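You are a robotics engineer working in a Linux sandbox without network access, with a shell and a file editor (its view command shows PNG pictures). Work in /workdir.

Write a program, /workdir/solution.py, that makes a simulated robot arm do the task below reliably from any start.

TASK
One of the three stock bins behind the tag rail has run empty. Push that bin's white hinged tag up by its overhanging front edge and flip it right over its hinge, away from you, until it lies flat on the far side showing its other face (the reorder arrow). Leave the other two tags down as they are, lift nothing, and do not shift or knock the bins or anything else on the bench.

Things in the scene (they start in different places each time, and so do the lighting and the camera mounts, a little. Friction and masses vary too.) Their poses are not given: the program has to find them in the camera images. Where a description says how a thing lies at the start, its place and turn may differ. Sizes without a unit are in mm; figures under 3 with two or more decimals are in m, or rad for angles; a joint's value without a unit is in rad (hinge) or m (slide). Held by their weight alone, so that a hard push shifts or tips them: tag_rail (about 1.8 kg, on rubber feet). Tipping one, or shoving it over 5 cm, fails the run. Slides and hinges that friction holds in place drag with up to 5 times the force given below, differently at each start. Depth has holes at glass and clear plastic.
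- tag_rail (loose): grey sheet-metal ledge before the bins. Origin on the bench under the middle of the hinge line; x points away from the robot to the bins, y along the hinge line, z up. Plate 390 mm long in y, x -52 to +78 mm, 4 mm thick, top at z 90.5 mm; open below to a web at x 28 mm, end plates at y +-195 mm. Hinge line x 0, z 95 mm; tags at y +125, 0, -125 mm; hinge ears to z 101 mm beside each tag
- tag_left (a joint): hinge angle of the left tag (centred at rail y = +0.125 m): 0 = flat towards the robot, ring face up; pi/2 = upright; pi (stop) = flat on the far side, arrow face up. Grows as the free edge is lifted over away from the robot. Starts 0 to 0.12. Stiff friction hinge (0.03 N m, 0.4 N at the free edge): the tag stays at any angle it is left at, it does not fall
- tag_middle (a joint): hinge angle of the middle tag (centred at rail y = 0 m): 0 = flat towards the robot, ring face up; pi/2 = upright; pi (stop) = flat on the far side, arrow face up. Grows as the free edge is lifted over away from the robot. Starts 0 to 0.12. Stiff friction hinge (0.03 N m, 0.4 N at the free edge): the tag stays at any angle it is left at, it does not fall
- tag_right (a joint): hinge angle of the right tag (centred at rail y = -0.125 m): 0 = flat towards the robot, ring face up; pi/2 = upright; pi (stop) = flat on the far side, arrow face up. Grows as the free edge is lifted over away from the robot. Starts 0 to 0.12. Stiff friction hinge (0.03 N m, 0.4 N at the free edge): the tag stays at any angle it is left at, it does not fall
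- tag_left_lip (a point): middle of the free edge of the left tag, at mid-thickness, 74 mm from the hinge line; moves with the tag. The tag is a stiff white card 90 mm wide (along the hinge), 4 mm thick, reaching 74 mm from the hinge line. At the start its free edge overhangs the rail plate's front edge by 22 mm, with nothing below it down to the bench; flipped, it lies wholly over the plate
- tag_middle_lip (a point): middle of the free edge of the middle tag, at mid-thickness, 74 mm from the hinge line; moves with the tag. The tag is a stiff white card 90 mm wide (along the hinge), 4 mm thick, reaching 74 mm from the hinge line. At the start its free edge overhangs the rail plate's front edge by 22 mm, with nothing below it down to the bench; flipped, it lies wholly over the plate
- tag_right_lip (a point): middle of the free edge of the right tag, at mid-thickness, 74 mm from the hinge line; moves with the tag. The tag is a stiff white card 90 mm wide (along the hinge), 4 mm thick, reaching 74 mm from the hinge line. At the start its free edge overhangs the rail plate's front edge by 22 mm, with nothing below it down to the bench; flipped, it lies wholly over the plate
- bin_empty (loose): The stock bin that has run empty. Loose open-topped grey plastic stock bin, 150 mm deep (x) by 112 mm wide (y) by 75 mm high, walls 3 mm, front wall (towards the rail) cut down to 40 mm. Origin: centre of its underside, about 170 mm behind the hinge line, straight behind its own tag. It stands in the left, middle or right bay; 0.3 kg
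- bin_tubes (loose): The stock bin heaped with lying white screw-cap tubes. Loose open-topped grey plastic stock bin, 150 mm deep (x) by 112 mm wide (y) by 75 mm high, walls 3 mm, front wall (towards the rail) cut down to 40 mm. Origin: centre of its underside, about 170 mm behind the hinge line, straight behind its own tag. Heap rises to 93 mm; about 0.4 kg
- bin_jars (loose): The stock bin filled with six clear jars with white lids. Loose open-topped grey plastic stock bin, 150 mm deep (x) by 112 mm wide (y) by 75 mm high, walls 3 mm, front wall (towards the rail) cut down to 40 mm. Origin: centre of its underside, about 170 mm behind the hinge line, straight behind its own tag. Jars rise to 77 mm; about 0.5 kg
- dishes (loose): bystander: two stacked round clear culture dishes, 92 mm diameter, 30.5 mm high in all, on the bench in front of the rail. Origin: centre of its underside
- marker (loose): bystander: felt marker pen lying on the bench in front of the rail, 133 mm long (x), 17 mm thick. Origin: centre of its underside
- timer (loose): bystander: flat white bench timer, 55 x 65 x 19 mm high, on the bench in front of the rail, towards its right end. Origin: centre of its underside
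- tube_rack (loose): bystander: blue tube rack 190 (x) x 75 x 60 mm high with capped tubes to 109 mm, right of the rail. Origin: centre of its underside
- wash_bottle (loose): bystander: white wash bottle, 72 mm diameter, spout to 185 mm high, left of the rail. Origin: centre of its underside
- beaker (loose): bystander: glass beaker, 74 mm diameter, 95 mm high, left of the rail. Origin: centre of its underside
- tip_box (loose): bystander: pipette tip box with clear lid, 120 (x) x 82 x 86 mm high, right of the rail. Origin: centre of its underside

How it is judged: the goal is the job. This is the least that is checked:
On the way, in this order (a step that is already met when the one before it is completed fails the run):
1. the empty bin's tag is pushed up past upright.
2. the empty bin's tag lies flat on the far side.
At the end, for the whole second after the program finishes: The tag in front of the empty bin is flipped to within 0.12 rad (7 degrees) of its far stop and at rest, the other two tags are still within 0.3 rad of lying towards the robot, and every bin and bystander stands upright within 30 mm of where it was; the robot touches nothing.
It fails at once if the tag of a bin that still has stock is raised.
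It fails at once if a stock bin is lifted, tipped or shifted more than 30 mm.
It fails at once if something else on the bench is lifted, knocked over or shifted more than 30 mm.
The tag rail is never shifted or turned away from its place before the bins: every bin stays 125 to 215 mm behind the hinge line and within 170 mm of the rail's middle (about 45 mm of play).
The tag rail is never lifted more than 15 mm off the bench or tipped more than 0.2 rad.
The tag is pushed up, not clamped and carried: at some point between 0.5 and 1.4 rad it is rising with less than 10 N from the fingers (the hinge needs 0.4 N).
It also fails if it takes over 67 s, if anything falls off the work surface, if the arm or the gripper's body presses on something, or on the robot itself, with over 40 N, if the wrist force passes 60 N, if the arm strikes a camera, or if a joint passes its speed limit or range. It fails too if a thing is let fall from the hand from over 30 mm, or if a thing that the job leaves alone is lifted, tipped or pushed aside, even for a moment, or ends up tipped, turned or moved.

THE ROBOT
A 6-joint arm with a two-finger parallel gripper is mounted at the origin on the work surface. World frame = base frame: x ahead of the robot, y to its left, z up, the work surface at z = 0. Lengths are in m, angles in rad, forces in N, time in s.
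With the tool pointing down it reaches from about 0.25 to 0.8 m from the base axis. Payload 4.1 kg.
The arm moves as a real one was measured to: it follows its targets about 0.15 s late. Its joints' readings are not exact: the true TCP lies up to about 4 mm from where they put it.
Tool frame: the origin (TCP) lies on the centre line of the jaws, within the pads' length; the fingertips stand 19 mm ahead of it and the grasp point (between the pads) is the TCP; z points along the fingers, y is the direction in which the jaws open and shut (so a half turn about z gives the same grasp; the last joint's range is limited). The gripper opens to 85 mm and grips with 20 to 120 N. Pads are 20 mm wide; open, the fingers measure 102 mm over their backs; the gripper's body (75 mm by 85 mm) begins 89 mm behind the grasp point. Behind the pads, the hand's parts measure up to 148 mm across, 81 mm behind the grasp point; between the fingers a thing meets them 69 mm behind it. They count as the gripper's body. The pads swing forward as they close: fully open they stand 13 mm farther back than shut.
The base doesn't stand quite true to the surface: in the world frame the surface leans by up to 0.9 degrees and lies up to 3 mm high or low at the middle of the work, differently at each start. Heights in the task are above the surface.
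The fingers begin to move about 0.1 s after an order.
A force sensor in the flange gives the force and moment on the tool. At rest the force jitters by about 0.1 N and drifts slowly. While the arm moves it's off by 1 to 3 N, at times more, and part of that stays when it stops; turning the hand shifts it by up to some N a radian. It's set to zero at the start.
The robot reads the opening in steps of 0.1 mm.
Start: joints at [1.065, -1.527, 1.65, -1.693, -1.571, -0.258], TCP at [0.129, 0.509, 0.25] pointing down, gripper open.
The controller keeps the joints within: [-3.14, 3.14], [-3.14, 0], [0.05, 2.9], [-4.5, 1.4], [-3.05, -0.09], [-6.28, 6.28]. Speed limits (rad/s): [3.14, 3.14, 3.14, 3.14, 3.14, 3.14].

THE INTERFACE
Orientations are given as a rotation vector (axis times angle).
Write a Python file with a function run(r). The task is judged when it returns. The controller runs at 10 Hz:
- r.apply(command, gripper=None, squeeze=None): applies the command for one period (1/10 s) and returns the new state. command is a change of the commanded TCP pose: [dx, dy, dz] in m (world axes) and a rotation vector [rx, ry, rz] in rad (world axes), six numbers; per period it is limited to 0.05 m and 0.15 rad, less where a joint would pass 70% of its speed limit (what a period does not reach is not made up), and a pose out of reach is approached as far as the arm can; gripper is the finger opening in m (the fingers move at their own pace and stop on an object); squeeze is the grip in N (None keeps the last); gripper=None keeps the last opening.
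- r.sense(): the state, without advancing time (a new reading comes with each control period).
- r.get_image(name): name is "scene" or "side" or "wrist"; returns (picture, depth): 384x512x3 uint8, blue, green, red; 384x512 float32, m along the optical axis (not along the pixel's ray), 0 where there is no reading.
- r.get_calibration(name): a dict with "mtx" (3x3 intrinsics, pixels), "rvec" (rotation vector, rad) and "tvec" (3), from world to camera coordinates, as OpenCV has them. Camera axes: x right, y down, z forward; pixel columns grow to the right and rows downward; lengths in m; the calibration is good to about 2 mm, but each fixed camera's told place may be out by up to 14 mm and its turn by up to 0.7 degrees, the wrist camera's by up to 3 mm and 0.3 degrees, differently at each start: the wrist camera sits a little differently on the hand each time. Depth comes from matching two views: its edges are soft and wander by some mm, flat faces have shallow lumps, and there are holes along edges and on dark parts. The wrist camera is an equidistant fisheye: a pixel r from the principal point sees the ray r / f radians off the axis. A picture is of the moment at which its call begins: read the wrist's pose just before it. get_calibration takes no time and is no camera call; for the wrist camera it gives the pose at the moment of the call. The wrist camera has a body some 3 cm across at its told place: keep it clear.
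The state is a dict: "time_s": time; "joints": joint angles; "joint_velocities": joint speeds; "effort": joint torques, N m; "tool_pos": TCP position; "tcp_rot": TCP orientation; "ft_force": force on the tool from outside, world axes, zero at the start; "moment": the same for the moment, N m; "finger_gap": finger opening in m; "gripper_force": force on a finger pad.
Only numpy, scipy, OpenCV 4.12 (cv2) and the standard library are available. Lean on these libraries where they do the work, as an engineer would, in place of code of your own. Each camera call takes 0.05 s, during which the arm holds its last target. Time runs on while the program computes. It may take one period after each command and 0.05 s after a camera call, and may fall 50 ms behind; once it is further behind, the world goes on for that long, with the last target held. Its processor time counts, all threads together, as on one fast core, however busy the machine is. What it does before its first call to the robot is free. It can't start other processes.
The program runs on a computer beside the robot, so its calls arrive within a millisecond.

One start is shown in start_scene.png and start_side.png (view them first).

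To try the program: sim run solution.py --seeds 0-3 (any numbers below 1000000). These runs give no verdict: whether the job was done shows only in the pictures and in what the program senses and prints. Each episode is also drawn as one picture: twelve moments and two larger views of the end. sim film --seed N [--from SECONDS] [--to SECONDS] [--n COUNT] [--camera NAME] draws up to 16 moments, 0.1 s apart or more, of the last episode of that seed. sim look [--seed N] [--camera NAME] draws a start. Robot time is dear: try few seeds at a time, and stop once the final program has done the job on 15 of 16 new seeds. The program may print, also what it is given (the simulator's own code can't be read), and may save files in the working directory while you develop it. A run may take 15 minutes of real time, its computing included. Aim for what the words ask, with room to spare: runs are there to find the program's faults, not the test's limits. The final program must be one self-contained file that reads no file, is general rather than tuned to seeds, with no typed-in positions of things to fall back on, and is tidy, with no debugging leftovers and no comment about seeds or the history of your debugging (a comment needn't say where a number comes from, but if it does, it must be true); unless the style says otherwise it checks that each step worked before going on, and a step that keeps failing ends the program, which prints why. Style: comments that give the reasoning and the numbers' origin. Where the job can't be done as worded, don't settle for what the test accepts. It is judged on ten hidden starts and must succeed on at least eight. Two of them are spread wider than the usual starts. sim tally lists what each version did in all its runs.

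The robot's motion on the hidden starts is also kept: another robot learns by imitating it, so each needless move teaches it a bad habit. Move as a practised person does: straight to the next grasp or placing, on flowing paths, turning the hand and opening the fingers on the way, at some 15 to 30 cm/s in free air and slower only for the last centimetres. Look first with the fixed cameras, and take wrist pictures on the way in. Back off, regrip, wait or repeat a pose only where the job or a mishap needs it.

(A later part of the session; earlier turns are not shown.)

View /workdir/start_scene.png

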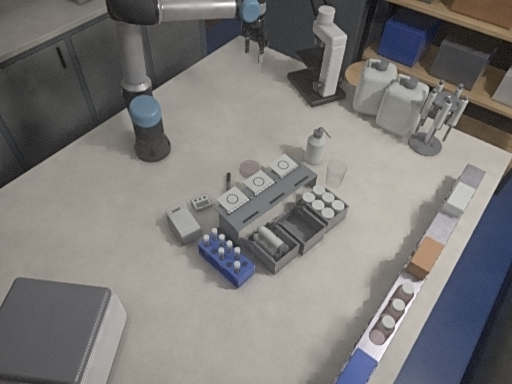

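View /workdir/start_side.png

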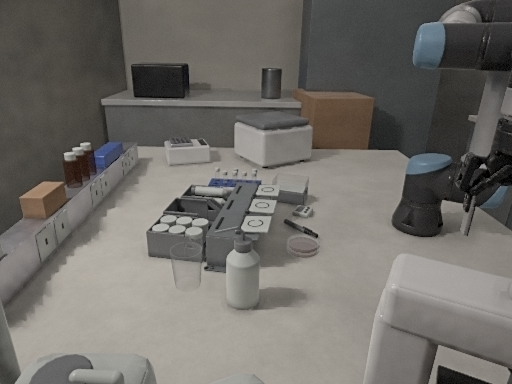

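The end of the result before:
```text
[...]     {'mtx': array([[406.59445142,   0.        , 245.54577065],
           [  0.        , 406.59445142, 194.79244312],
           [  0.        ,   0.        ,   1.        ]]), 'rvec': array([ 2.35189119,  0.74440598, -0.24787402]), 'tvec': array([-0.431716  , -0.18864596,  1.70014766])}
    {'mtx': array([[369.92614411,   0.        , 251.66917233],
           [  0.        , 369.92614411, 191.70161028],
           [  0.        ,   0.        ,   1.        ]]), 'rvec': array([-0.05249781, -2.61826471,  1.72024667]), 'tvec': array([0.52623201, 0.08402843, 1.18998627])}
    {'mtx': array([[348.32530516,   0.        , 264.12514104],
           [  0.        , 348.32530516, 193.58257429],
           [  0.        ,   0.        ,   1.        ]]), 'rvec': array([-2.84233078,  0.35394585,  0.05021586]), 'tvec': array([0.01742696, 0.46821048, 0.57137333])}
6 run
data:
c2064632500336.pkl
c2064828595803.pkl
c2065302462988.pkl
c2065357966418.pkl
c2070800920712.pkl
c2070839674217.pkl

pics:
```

```bash
cd /workdir; cat > v.py <<'E'
import pickle,glob,cv2,numpy as np
from scipy.spatial.transform import Rotation as R
rows=[];hm=[]
for f in sorted(glob.glob('data/c*.pkl')):
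    d=pickle.load(open(f,'rb'))
    (im,dep),c=d['scene']
    Rm=R.from_rotvec(c['rvec']).as_matrix();K=c['mtx']
    v,u=np.mgrid[:384,:512]
    P=(np.dstack([(u-K[0,2])/K[0,0],(v-K[1,2])/K[1,1],np.ones(u.shape)])*dep[...,None]-c['tvec'])@Rm
    h=cv2.applyColorMap(np.clip((P[...,2]+.02)/.15*255,0,255).astype(np.uint8),cv2.COLORMAP_TURBO);h[dep==0]=0
    rows.append(np.vstack([cv2.resize(x[110:310,140:380],None,fx=2.5,fy=2.5,interpolation=cv2.INTER_NEAREST) for x in (im,h)]))
    print(-Rm.T@c['tvec'])
    cw=d['wrist'][1];Rw=R.from_rotvec(cw['rvec']).as_matrix();Rt=R.from_rotvec(d['s']['tcp_rot']).as_matrix()
print(Rt.T@(-Rw.T@cw['tvec']-d['s']['tool_pos']), Rt.T@Rw.T, Rt)
cv2.imwrite('pics/a.png',np.hstack(rows[:3]));cv2.imwrite('pics/b.png',np.hstack(rows[3:6]))
cv2.imwrite('pics/w.png',np.hstack([d['wrist'][0][0],d['side'][0][0]]))
E
python3 v.py
```

View /workdir/pics/a.png

View /workdir/pics/b.png

View /workdir/pics/w.png

```text
[ 1.0313144  -0.75592163  1.2067291 ]
[ 1.04427076 -0.74956369  1.19583536]
[ 1.05155167 -0.76779542  1.17291619]
[ 1.03102282 -0.75990563  1.22119331]
[ 1.04117857 -0.77232596  1.19663188]
[ 1.05666329 -0.72485066  1.2113569 ]
[ 0.08249004 -0.01726871 -0.17015227] [[-3.02095114e-05 -9.61341300e-01 -2.75359589e-01]
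 [ 9.99999946e-01  6.07104876e-05 -3.21663063e-04]
 [ 3.25945202e-04 -2.75359584e-01  9.61341247e-01]] [[ 2.45268191e-01  9.69455266e-01 -4.73424242e-05]
 [ 9.69455261e-01 -2.45268195e-01 -9.30390638e-05]
 [-1.01808801e-04 -2.30768394e-05 -9.99999995e-01]]
```

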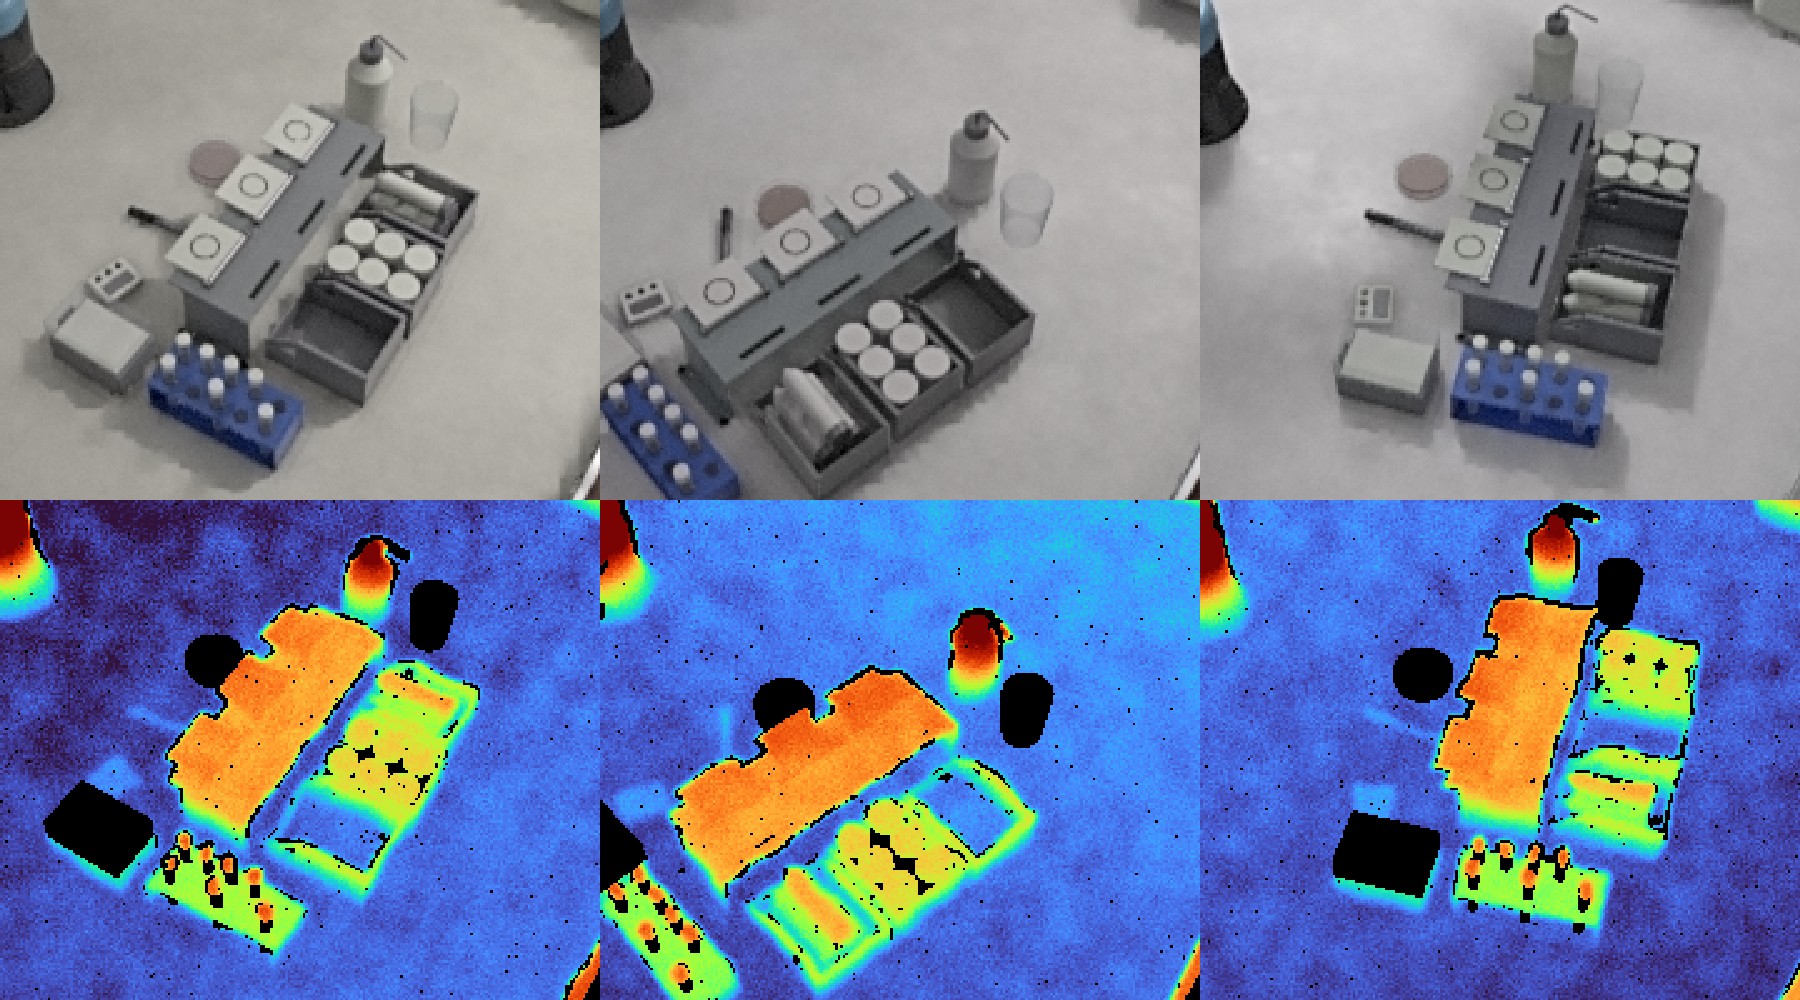

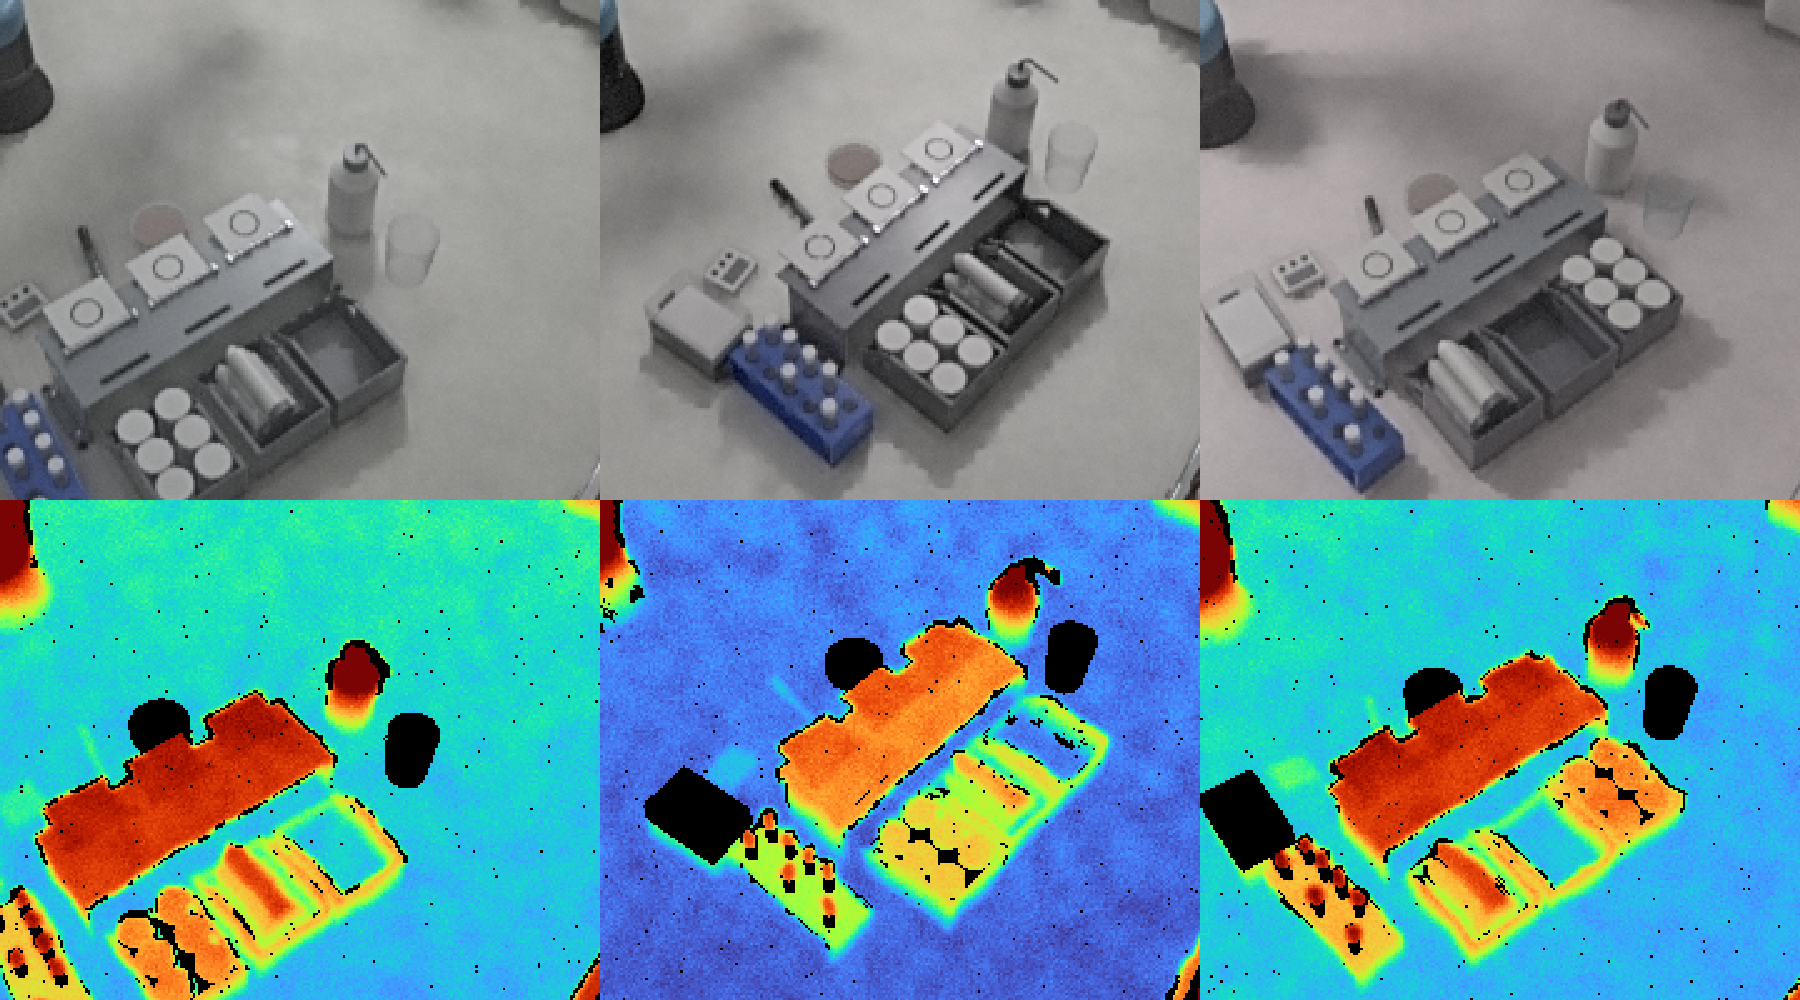

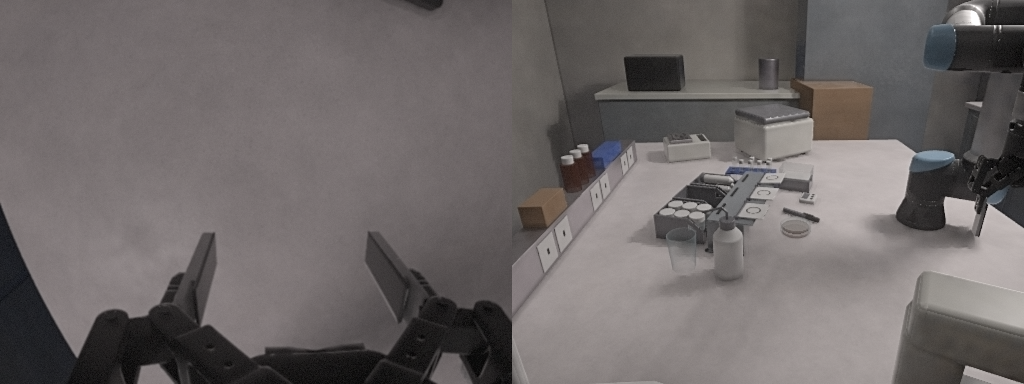

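```bash
cd /workdir; cat > per.py <<'E'
import pickle,glob,cv2,numpy as np
from scipy.spatial.transform import Rotation as R
def cloud(dep,c):
    Rm=R.from_rotvec(c['rvec']).as_matrix();K=c['mtx']
    v,u=np.mgrid[:384,:512]
    return (np.dstack([(u-K[0,2])/K[0,0],(v-K[1,2])/K[1,1],np.ones(u.shape)])*dep[...,None]-c['tvec'])@Rm
ims=[]
for f in sorted(glob.glob('data/c*.pkl')):
    d=pickle.load(open(f,'rb'))
    (im,dep),c=d['scene']
    P=cloud(dep,c); ok=(dep>0)&(abs(P[...,0]-.55)<.4)&(abs(P[...,1])<.5)
    Q=P[ok];A=np.c_[Q[:,:2],np.ones(len(Q))];m=abs(Q[:,2]-np.median(Q[:,2]))<.02
    for t in(.01,.006,.005):
        w=np.linalg.lstsq(A[m],Q[m,2],rcond=None)[0];m=abs(Q[:,2]-A@w)<t
    h=P[...,2]-P[...,0]*w[0]-P[...,1]*w[1]-w[2]
    M=(ok&(abs(h-.093)<.01)).astype(np.uint8)
    n,l,st,_=cv2.connectedComponentsWithStats(M);k=1+st[1:,4].argmax()
    print(w,cv2.minAreaRect(P[l==k][:,:2].astype(np.float32)),np.median(h[l==k]))
    top=np.zeros((500,450,3),np.uint8);o=np.argsort(h[ok]);Q=P[ok][o];C=im[ok][o]
    for dx in(0,1):
      for dy in (0,1):
        top[np.clip(((.5-Q[:,1])*500).astype(int)+dy,0,499),np.clip((Q[:,0]*500).astype(int)+dx,0,449)]=C
    ims.append(top)
cv2.imwrite('pics/a.png',np.vstack([np.hstack(ims[:3]),np.hstack(ims[3:6])]))
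E
python3 per.py; sim look --seed 3 --camera side;  sim look --help
```

View /workdir/pics/a.png

```text
[ 0.01782882  0.00081779 -0.01608396] ((0.5287666320800781, -0.0010704249143600464), (0.15441392362117767, 0.39478185772895813), 3.426215887069702) 0.09307558685438308
[ 0.0020959   0.02203209 -0.00071563] ((0.5169694423675537, -0.1187734603881836), (0.3889906108379364, 0.15644916892051697), 73.27066802978516) 0.09246260886048147
[-0.01060886  0.00712139  0.00116813] ((0.5637210607528687, 0.08179458975791931), (0.150421142578125, 0.3939466178417206), 17.673398971557617) 0.09255094191256288
[-0.00927662  0.01643727  0.02776971] ((0.4998995065689087, -0.1737462282180786), (0.39006131887435913, 0.156117781996727), 70.34684753417969) 0.09391424807728044
[-0.00654706  0.00915997  0.00436513] ((0.5701358914375305, 0.015972986817359924), (0.3908616900444031, 0.15112340450286865), 82.0772476196289) 0.0927470037057683
[-0.01466689 -0.00149206  0.02765214] ((0.5288512110710144, -0.029284268617630005), (0.38823172450065613, 0.15539291501045227), 72.87606048583984) 0.09204428267879945
picture: /workdir/pics/look_1.png
usage: sim look [-h] [--seed SEED] [--camera CAMERA]

options:
  -h, --help       show this help message and exit
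  --seed SEED
  --camera CAMERA
```

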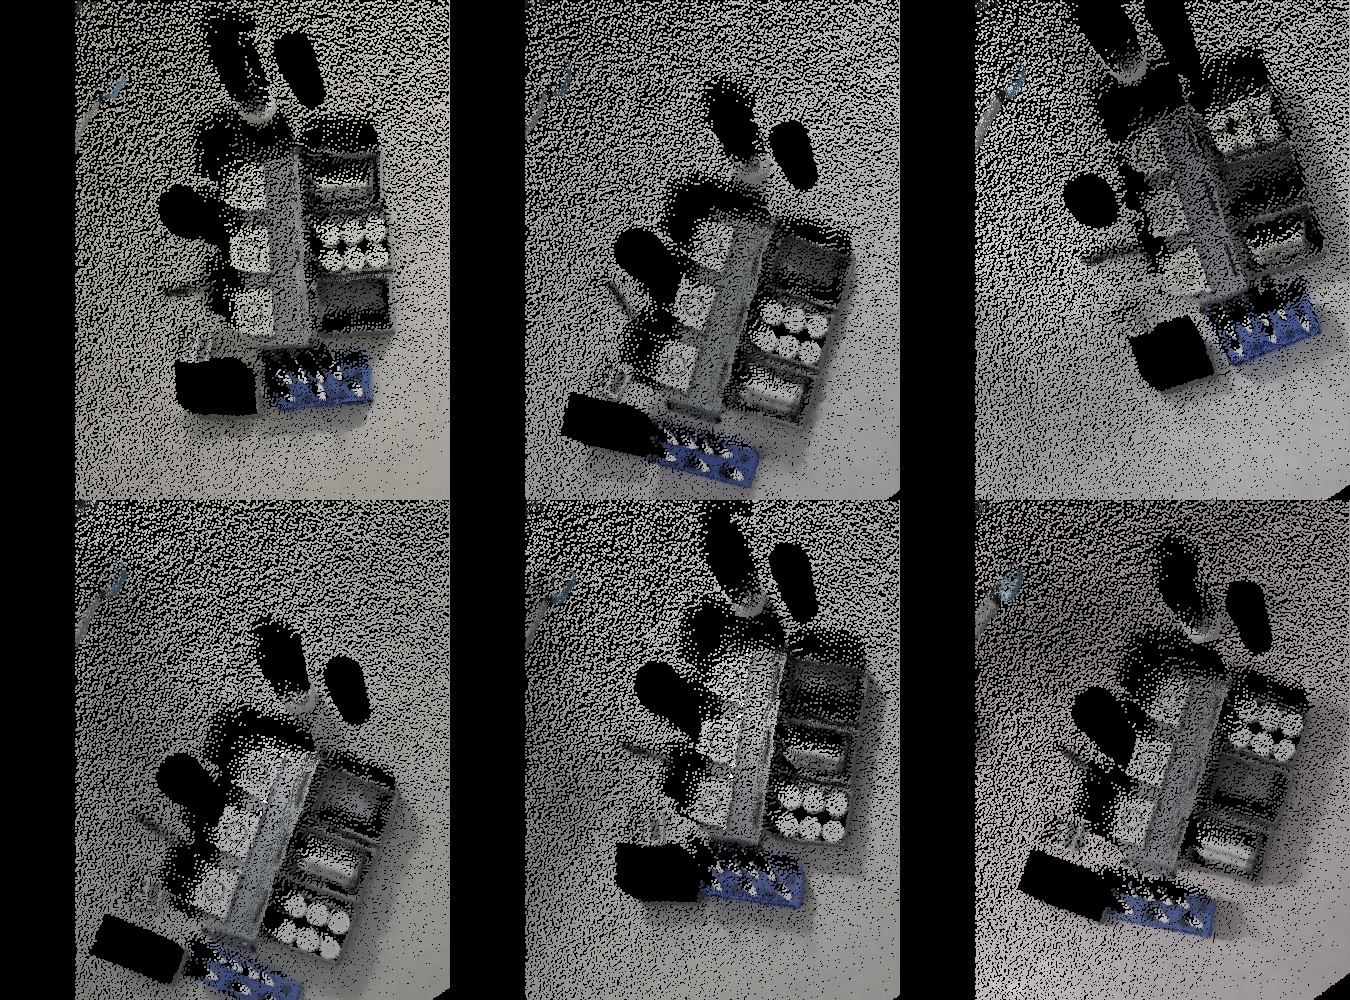

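```bash
cd /workdir; cat > hov.py <<'E'
import numpy as np, pickle, time, cv2
from scipy.spatial.transform import Rotation as R, Slerp
def run(r):
    s=r.sense(); im,dep=r.get_image('scene'); c=r.get_calibration('scene')
    Rm=R.from_rotvec(c['rvec']).as_matrix();K=c['mtx']
    v,u=np.mgrid[:384,:512]
    P=(np.dstack([(u-K[0,2])/K[0,0],(v-K[1,2])/K[1,1],np.ones(u.shape)])*dep[...,None]-c['tvec'])@Rm
    ok=(dep>0)&(abs(P[...,0]-.55)<.4)&(abs(P[...,1])<.5)
    Q=P[ok];A=np.c_[Q[:,:2],np.ones(len(Q))];m=abs(Q[:,2]-np.median(Q[:,2]))<.02
    for t in(.01,.006,.005):
        w=np.linalg.lstsq(A[m],Q[m,2],rcond=None)[0];m=abs(Q[:,2]-A@w)<t
    h=P[...,2]-P[...,0]*w[0]-P[...,1]*w[1]-w[2]
    n,l,st,_=cv2.connectedComponentsWithStats((ok&(abs(h-.093)<.01)).astype(np.uint8));k=1+st[1:,4].argmax()
    (cx,cy),(a,b),an=cv2.minAreaRect(P[l==k][:,:2].astype(np.float32))
    yaw=np.radians(an if a<b else an-90)
    F=R.from_euler('z',yaw); o=np.array([cx,cy,.095])
    R0=R.from_rotvec(s['tcp_rot']); R1=F*R.from_euler('y',-np.radians(35))*R.from_euler('x',np.pi)
    p=s['tool_pos'].copy(); Rc=R0; p0=p.copy(); p1=o+F.apply([-.12,0,.15]); p2=o+F.apply([-.125,0,.05])
    out={'o':o,'yaw':yaw,'pics':[],'log':[]}
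    def go(pn,Rn):
        nonlocal p,Rc
        s=r.apply(np.r_[pn-p,(Rn*Rc.inv()).as_rotvec()],gripper=.003,squeeze=20);p,Rc=pn,Rn
        out['log'].append((pn,s))
    def pic():
        c=r.get_calibration('wrist');s=r.sense();out['pics'].append((r.get_image('wrist'),c,s))
    sl=Slerp([0,1],R.concatenate([R0,R1]))
    for i in range(1,31):
        f=.5-.5*np.cos(np.pi*i/30)
        az=np.arctan2(p0[1],p0[0])*(1-f)+f*np.arctan2(p1[1],p1[0]);ro=np.hypot(*p0[:2])*(1-f)+f*np.hypot(*p1[:2])
        go(np.array([ro*np.cos(az),ro*np.sin(az),p0[2]*(1-f)+f*p1[2]]),sl(f))
        if i in(25,):pic()
    for i in range(5):go(p1,R1)
    pic()
    for i in range(1,8):
        go(p1+(p2-p1)*i/7,R1)
        if i==5:pic()
    for i in range(7):go(p2,R1)
    pic()
    out['side']=r.get_image('side')
    pickle.dump(out,open('data/h%.3f.pkl'%cx,'wb'))
    print(out['log'][-1])
E
sim run hov.py --seeds 3,4; cat > v2.py <<'E'
import pickle,glob,cv2,numpy as np
rows=[]
for f in sorted(glob.glob('data/h*.pkl')):
    d=pickle.load(open(f,'rb'))
    rows.append(np.hstack([p[0][0] for p in d['pics']]))
    rows.append(np.hstack([cv2.applyColorMap(np.clip(p[0][1]/.5*255,0,255).astype(np.uint8),cv2.COLORMAP_TURBO) for p in d['pics']]))
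cv2.imwrite('pics/a.png',np.vstack(rows))
cv2.imwrite('pics/b.png',cv2.resize(d['side'][0],None,fx=3,fy=3,interpolation=cv2.INTER_CUBIC))
E
python3 v2.py
```

View /workdir/pics/a.png

View /workdir/pics/b.png

```text
seed 3: ran (6.5 s)
  peaks (forces smoothed over 0.04 s; joint_speed as a share of its limit): {'wrist_N': 1.06, 'joint_speed': 0.29}
  printed:
    (array([ 0.40399006, -0.00854081,  0.145     ]), {'time_s': 5.1, 'joints': array([-0.672732, -2.171988,  2.64186 , -2.52066 , -1.177116, -0.635004]), 'joint_velocities': array([ 3.00122971e-04,  3.64597768e-05, -9.64202122e-04,  7.65240612e-04,
            1.54275413e-04, -1.03500108e-04]), 'effort': array([  0.22386541,   3.86102154, -21.23609983,  -2.98330208,
             0.56318894,   0.02646263]), 'tool_pos': array([ 0.4039939 , -0.00854024,  0.14500769]), 'tcp_rot': array([-2.97782206, -0.08905877, -0.93891912]), 'ft_force': array([-0.39621534, -1.74022443,  0.41538187]), 'moment': array([-0.07758858,  0.98082851, -0.03233601]), 'gripper_force': 0.0, 'finger_gap': 0.003003})
seed 4: ran (6.5 s)
  peaks (forces smoothed over 0.04 s; joint_speed as a share of its limit): {'wrist_N': 1.07, 'joint_speed': 0.23}
  printed:
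    (array([0.40939245, 0.00752069, 0.145     ]), {'time_s': 5.1, 'joints': array([-0.327216, -2.027376,  2.622096, -2.77626 , -1.55454 , -0.023232]), 'joint_velocities': array([ 0.00024924,  0.00094432, -0.00087892, -0.0003588 , -0.00026312,
           -0.00037576]), 'effort': array([-1.19702264e-01, -6.54663333e-02, -2.01217778e+01, -3.00757019e+00,
            8.93159590e-03,  2.67179432e-03]), 'tool_pos': array([0.40939798, 0.00752174, 0.14502992]), 'tcp_rot': array([ 2.88117564, -0.43376656,  0.90853554]), 'ft_force': array([ 1.27989339,  6.86020485, -2.03222911]), 'moment': array([0.50219999, 0.89871139, 0.05652589]), 'gripper_force': 0.0, 'finger_gap': 0.003003})
seed 3 drawn, picture: /workdir/pics/film_8_3.png
seed 4 drawn, picture: /workdir/pics/film_8_4.png
2 run
```

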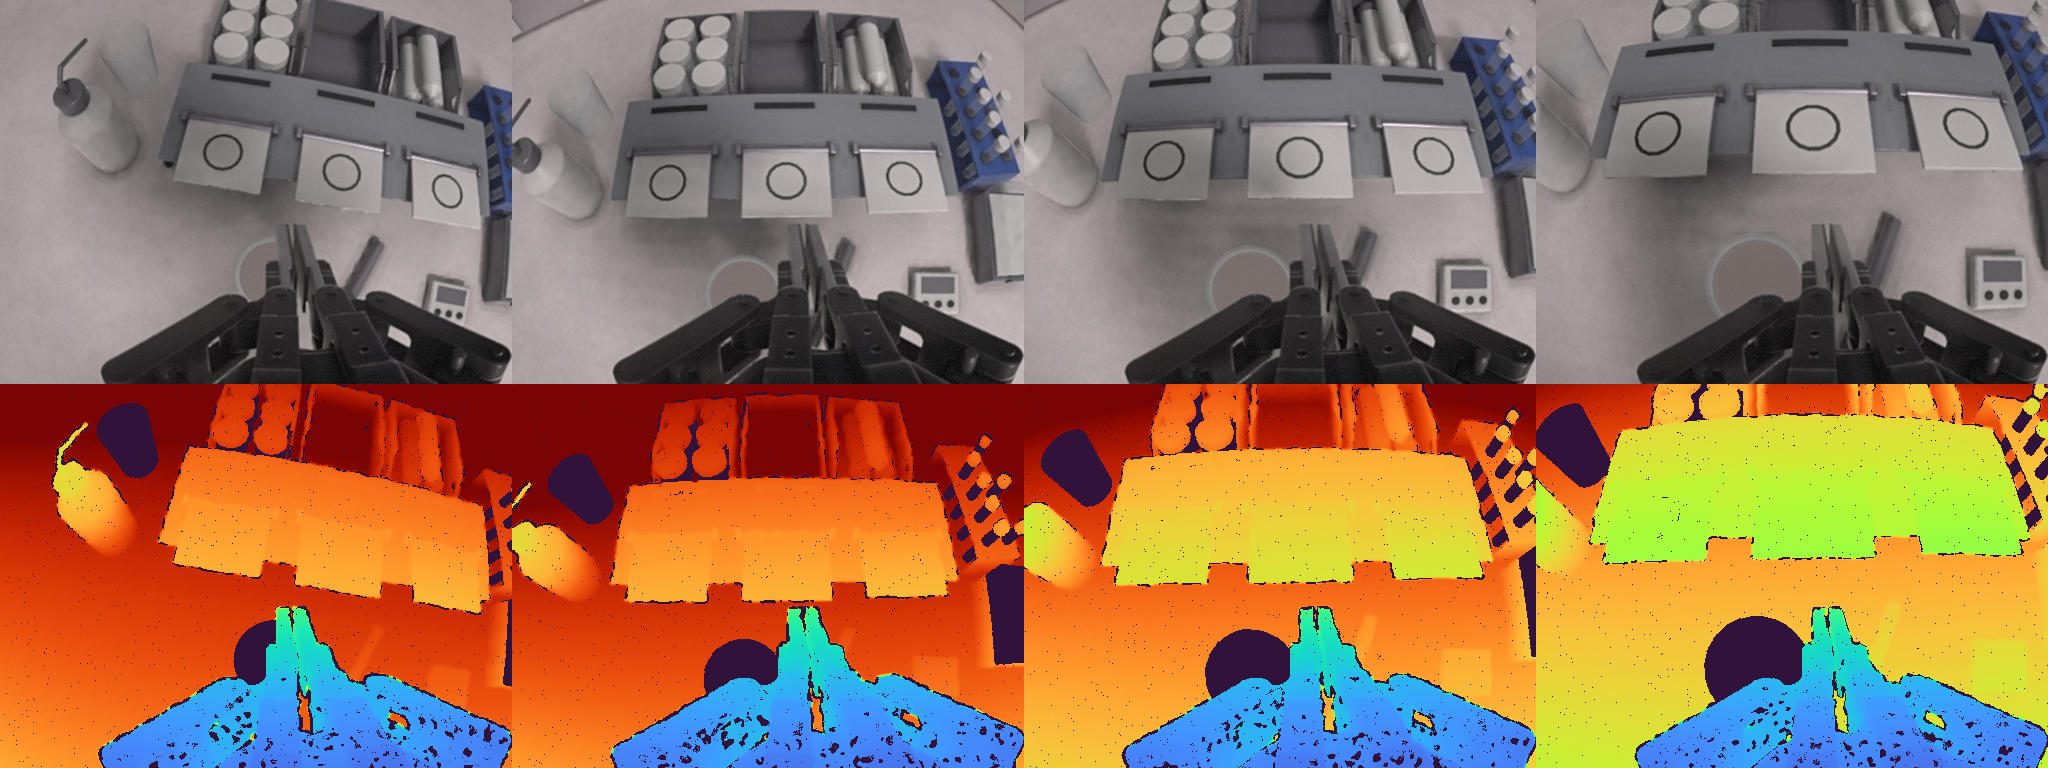

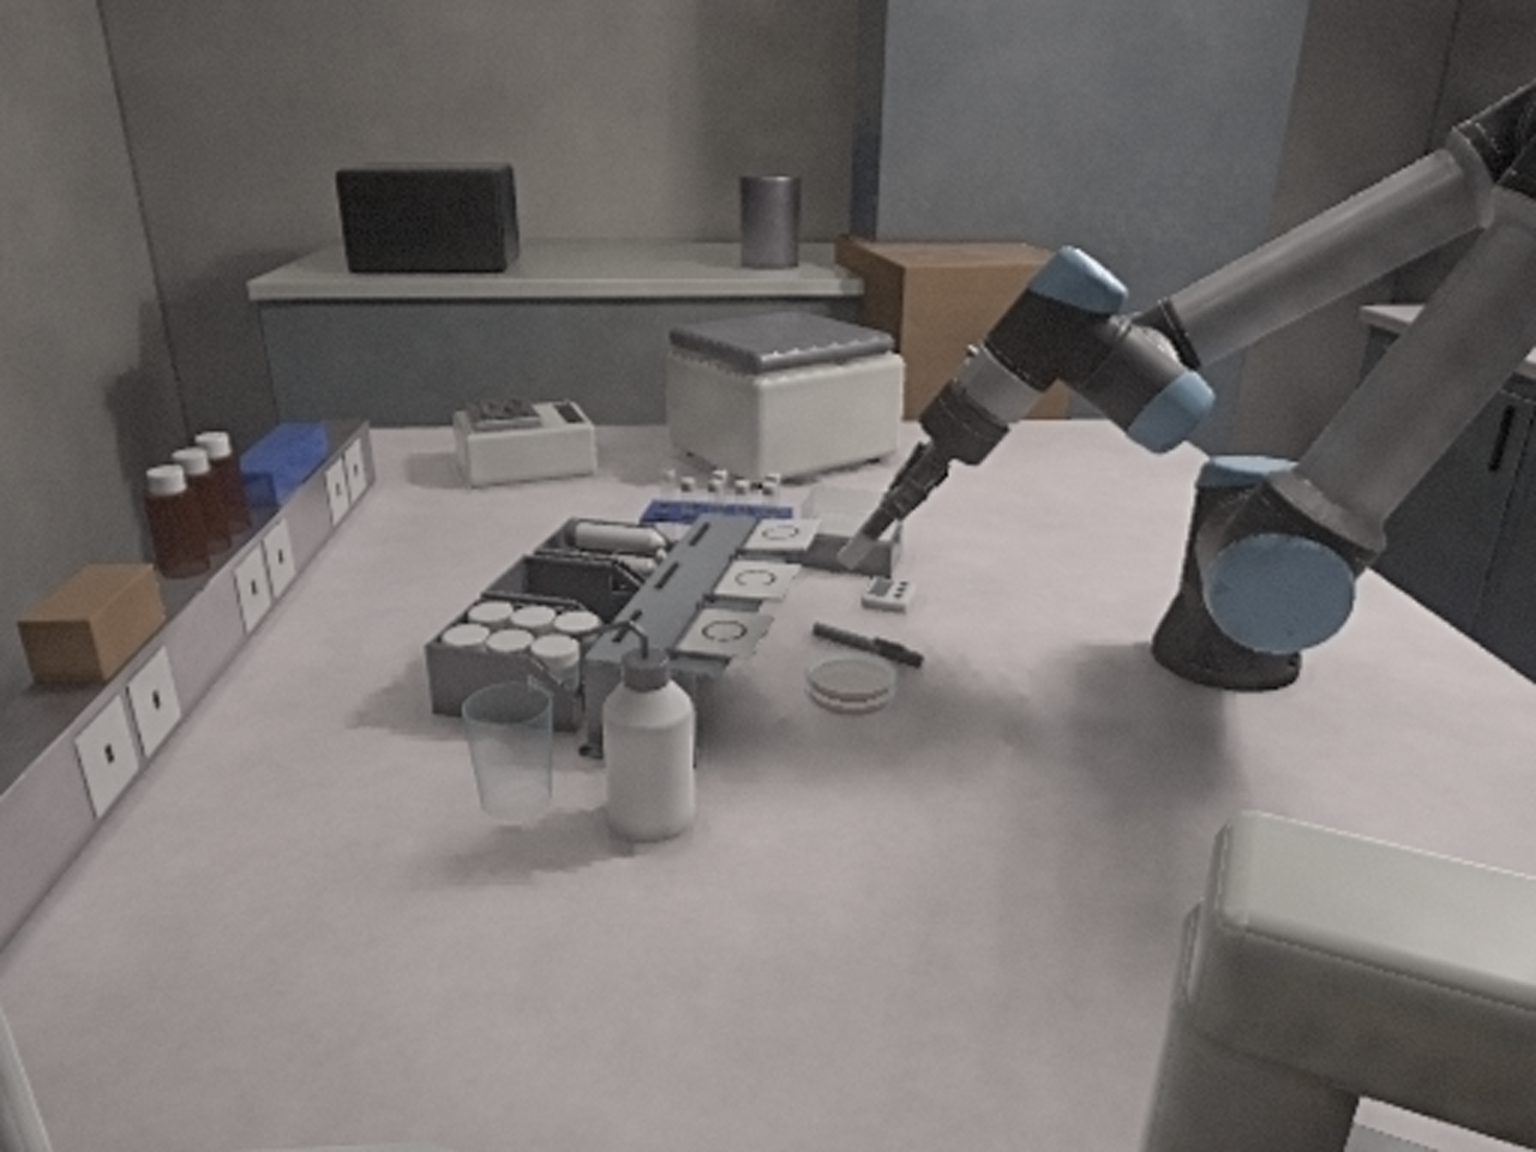

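```bash
cd /workdir; cat > v3.py <<'E'
import pickle,glob,cv2,numpy as np
from scipy.spatial.transform import Rotation as R
d=pickle.load(open(glob.glob('data/h*.pkl')[0],'rb'))
F=R.from_euler('z',d['yaw']).as_matrix();o=d['o']
ims=[]
for (im,dep),c,s in d['pics']:
    K=c['mtx'];Rm=R.from_rotvec(c['rvec']).as_matrix()
    v,u=np.mgrid[:384,:512];x=(u-K[0,2])/K[0,0];y=(v-K[1,2])/K[1,1];t=np.hypot(x,y);k=np.tan(t)/t
    P=(np.dstack([x*k,y*k,np.ones(u.shape)])*dep[...,None]-c['tvec'])@Rm
    L=(P-o)@F
    med=lambda x0,x1,y0,y1:np.median(L[(dep>0)&(L[...,0]>x0)&(L[...,0]<x1)&(L[...,1]>y0)&(L[...,1]<y1)&(L[...,2]<.04)][:,2])*1e3
    zp=med(.02,.05,-.04,.04)
    print('plate',[round(med(.02,.05,a-.04,a+.04),1) for a in(-.125,0,.125)],'tag',[round(med(-.06,-.03,a-.03,a+.03),1) for a in(-.125,0,.125)],'bench',med(-.15,-.1,.05,.15)+95)
    T=(L[(dep>0)&(dep<.25)&(abs(u-295)<30)]@F.T+o-s['tool_pos'])@R.from_rotvec(s['tcp_rot']).as_matrix()
    for z0 in (.01,0,-.02,-.03,-.04,-.05): print('  ',z0,np.percentile(T[(T[:,2]>z0)&(T[:,2]<z0+.008)][:,0],[50,90]).round(4),end='')
    print(np.percentile(T[:,2],99.8))
    X,Y=np.meshgrid(np.arange(-110,110,.5),np.arange(-200,200,.5),indexing='ij')
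    W=np.dstack([X,Y,np.full(X.shape,zp+6.5)])/1e3@F.T+o
    uv=cv2.fisheye.projectPoints(W.reshape(-1,1,3),c['rvec'],c['tvec'],K,np.zeros(4))[0].reshape(*X.shape,2).astype(np.float32)
    g=cv2.remap(im,uv,None,cv2.INTER_CUBIC);ims.append(g)
    gg=g.mean(2).astype(np.float32)
    for rad in (18,19,20,21):
        a,b=np.mgrid[-56:57,-56:57]/2;tp=-np.exp(-((np.hypot(a,b)-rad)/1.8)**2).astype(np.float32)
        m=cv2.matchTemplate(gg[:,280:520],tp,cv2.TM_CCOEFF_NORMED);_,sc,_,(j,i)=cv2.minMaxLoc(m)
        print(rad,round(sc,2),(i+56)/2-110,(j+56+280)/2-200,end=' | ')
    print()
    pr=gg[:,j+336-20:j+336+20].mean(1);gr=np.gradient(pr)
    print([(k/2-110,round(gr[k],1)) for k in range(1,439) if abs(gr[k])>2 and abs(gr[k])>=abs(gr[k-1]) and abs(gr[k])>abs(gr[k+1])])
cv2.imwrite('pics/a.png',np.vstack([np.hstack(ims[:2]),np.hstack(ims[2:])]))
for p,s in d['log'][28:]:print(s['time_s'],((s['tool_pos']-p)*1e3).round(1),s['ft_force'].round(1))
E
python3 v3.py
```

View /workdir/pics/a.png

```text
plate [np.float64(1.0), np.float64(-0.1), np.float64(-1.2)] tag [np.float64(12.9), np.float64(7.7), np.float64(6.3)] bench 4.185913311425338
   0.01 [0.0097 0.0102]   0 [0.0096 0.0102]   -0.02 [0.01   0.0107]   -0.03 [0.0088 0.0103]   -0.04 [0.0074 0.0099]   -0.05 [0.0089 0.0103]0.052836324030479415
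18 0.79 -21.5 7.5 | 19 0.96 -21.5 7.5 | 20 0.78 -21.5 7.5 | 21 0.44 -23.5 8.0 | 
[(-41.5, np.float32(-16.9)), (-38.0, np.float32(14.8)), (-5.0, np.float32(-14.6)), (-2.0, np.float32(19.2)), (11.0, np.float32(9.5)), (14.0, np.float32(-19.6)), (17.5, np.float32(2.8)), (21.5, np.float32(2.4)), (65.0, np.float32(-11.5)), (74.0, np.float32(12.6)), (86.0, np.float32(-10.4))]
plate [np.float64(0.9), np.float64(-0.3), np.float64(-1.2)] tag [np.float64(13.3), np.float64(8.1), np.float64(6.2)] bench 4.134848357994855
   0.01 [0.0096 0.0101]   0 [0.0095 0.0102]   -0.02 [0.0098 0.0108]   -0.03 [0.0093 0.0106]   -0.04 [0.0075 0.0098]   -0.05 [0.0089 0.0104]0.0444676339490707
18 0.79 -21.5 7.5 | 19 0.98 -21.5 7.5 | 20 0.8 -21.5 7.5 | 21 0.43 -23.5 7.0 | 
[(-103.5, np.float32(6.7)), (-67.0, np.float32(3.1)), (-60.5, np.float32(16.0)), (-58.5, np.float32(-6.0)), (-41.5, np.float32(-18.1)), (-38.0, np.float32(18.5)), (-5.0, np.float32(-16.4)), (-1.5, np.float32(20.5)), (9.5, np.float32(-2.4)), (11.5, np.float32(5.1)), (13.5, np.float32(-14.8)), (18.5, np.float32(4.4)), (19.5, np.float32(4.2)), (65.0, np.float32(-13.3)), (74.0, np.float32(12.0)), (86.0, np.float32(-12.1))]
plate [np.float64(0.8), np.float64(-0.5), np.float64(-1.6)] tag [np.float64(13.0), np.float64(7.3), np.float64(5.6)] bench 3.725674416304031
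   0.01 [0.0096 0.0103]   0 [0.0098 0.0104]   -0.02 [0.0098 0.0105]   -0.03 [0.009  0.0104]   -0.04 [0.0076 0.01  ]   -0.05 [0.009  0.0103]0.04011001424950314
18 0.75 -21.5 7.5 | 19 0.91 -21.5 7.5 | 20 0.74 -21.5 7.5 | 21 0.4 -23.5 8.5 | 
[(-82.5, np.float32(4.0)), (-60.0, np.float32(10.9)), (-41.5, np.float32(-19.0)), (-38.0, np.float32(17.7)), (-5.0, np.float32(-15.8)), (-2.0, np.float32(21.3)), (9.5, np.float32(-2.8)), (11.0, np.float32(6.1)), (14.0, np.float32(-16.0)), (18.0, np.float32(5.4)), (64.5, np.float32(-12.1)), (73.5, np.float32(12.1)), (84.5, np.float32(-8.0))]
plate [np.float64(0.6), np.float64(-0.5), np.float64(-1.6)] tag [np.float64(13.0), np.float64(7.4), np.float64(5.7)] bench 3.620229763915688
   0.01 [0.0095 0.0102]   0 [0.0096 0.0101]   -0.02 [0.0097 0.0106]   -0.03 [0.0093 0.0106]   -0.04 [0.0073 0.0099]   -0.05 [0.0089 0.0102]0.07705286959995238
18 0.8 -21.5 8.0 | 19 0.97 -21.5 8.0 | 20 0.78 -21.5 8.0 | 21 0.42 -23.5 7.5 | 
[(-97.0, np.float32(5.6)), (-60.0, np.float32(10.8)), (-58.0, np.float32(-4.2)), (-41.0, np.float32(-20.5)), (-38.0, np.float32(19.8)), (-5.0, np.float32(-19.3)), (-2.0, np.float32(23.0)), (8.0, np.float32(-2.9)), (11.5, np.float32(9.0)), (14.0, np.float32(-15.7)), (17.0, np.float32(4.5)), (63.0, np.float32(-12.1)), (72.5, np.float32(11.9)), (83.5, np.float32(-6.4))]
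3.0 [1.4 7.9 0.1] [ 1.   6.5 -2.6]
3.1 [0.7 3.9 0.1] [ 0.6  6.4 -2.1]
3.2 [0.2 1.2 0. ] [ 1.5  6.6 -2.4]
3.3 [0.1 0.3 0. ] [ 1.6  6.9 -1.8]
3.4 [ 0.   0.1 -0. ] [ 2.   6.9 -1.9]
3.5 [0. 0. 0.] [ 2.2  6.8 -1.9]
3.6 [0. 0. 0.] [ 2.3  6.8 -1.9]
3.75 [ 0.8 -0.2 12.7] [ 1.6  7.  -0.3]
3.85 [ 1.1 -0.3 17.8] [ 1.1  6.8 -1.5]
3.95 [ 1.2 -0.4 19. ] [ 0.1  6.4 -1.9]
4.05 [ 1.2 -0.4 19.3] [ 1.2  6.8 -2.7]
4.15 [ 1.3 -0.4 19.3] [ 0.2  5.8 -2. ]
4.3 [ 1.  -0.3 16. ] [ 1.6  5.7 -2.7]
4.4 [ 1.3 -0.4 18.5] [ 0.7  6.9 -1.8]
4.5 [ 0.4 -0.1  6.3] [ 1.6  6.7 -3.6]
4.6 [ 0.  -0.   1.5] [ 1.   7.  -2.6]
4.7 [-0.  -0.   0.3] [ 1.3  6.6 -2.1]
4.8 [ 0.  -0.   0.1] [ 1.2  6.5 -2. ]
4.9 [0. 0. 0.] [ 1.5  6.6 -2.1]
5.0 [ 0. -0.  0.] [ 1.3  6.7 -1.9]
5.1 [0. 0. 0.] [ 1.3  6.9 -2. ]
```

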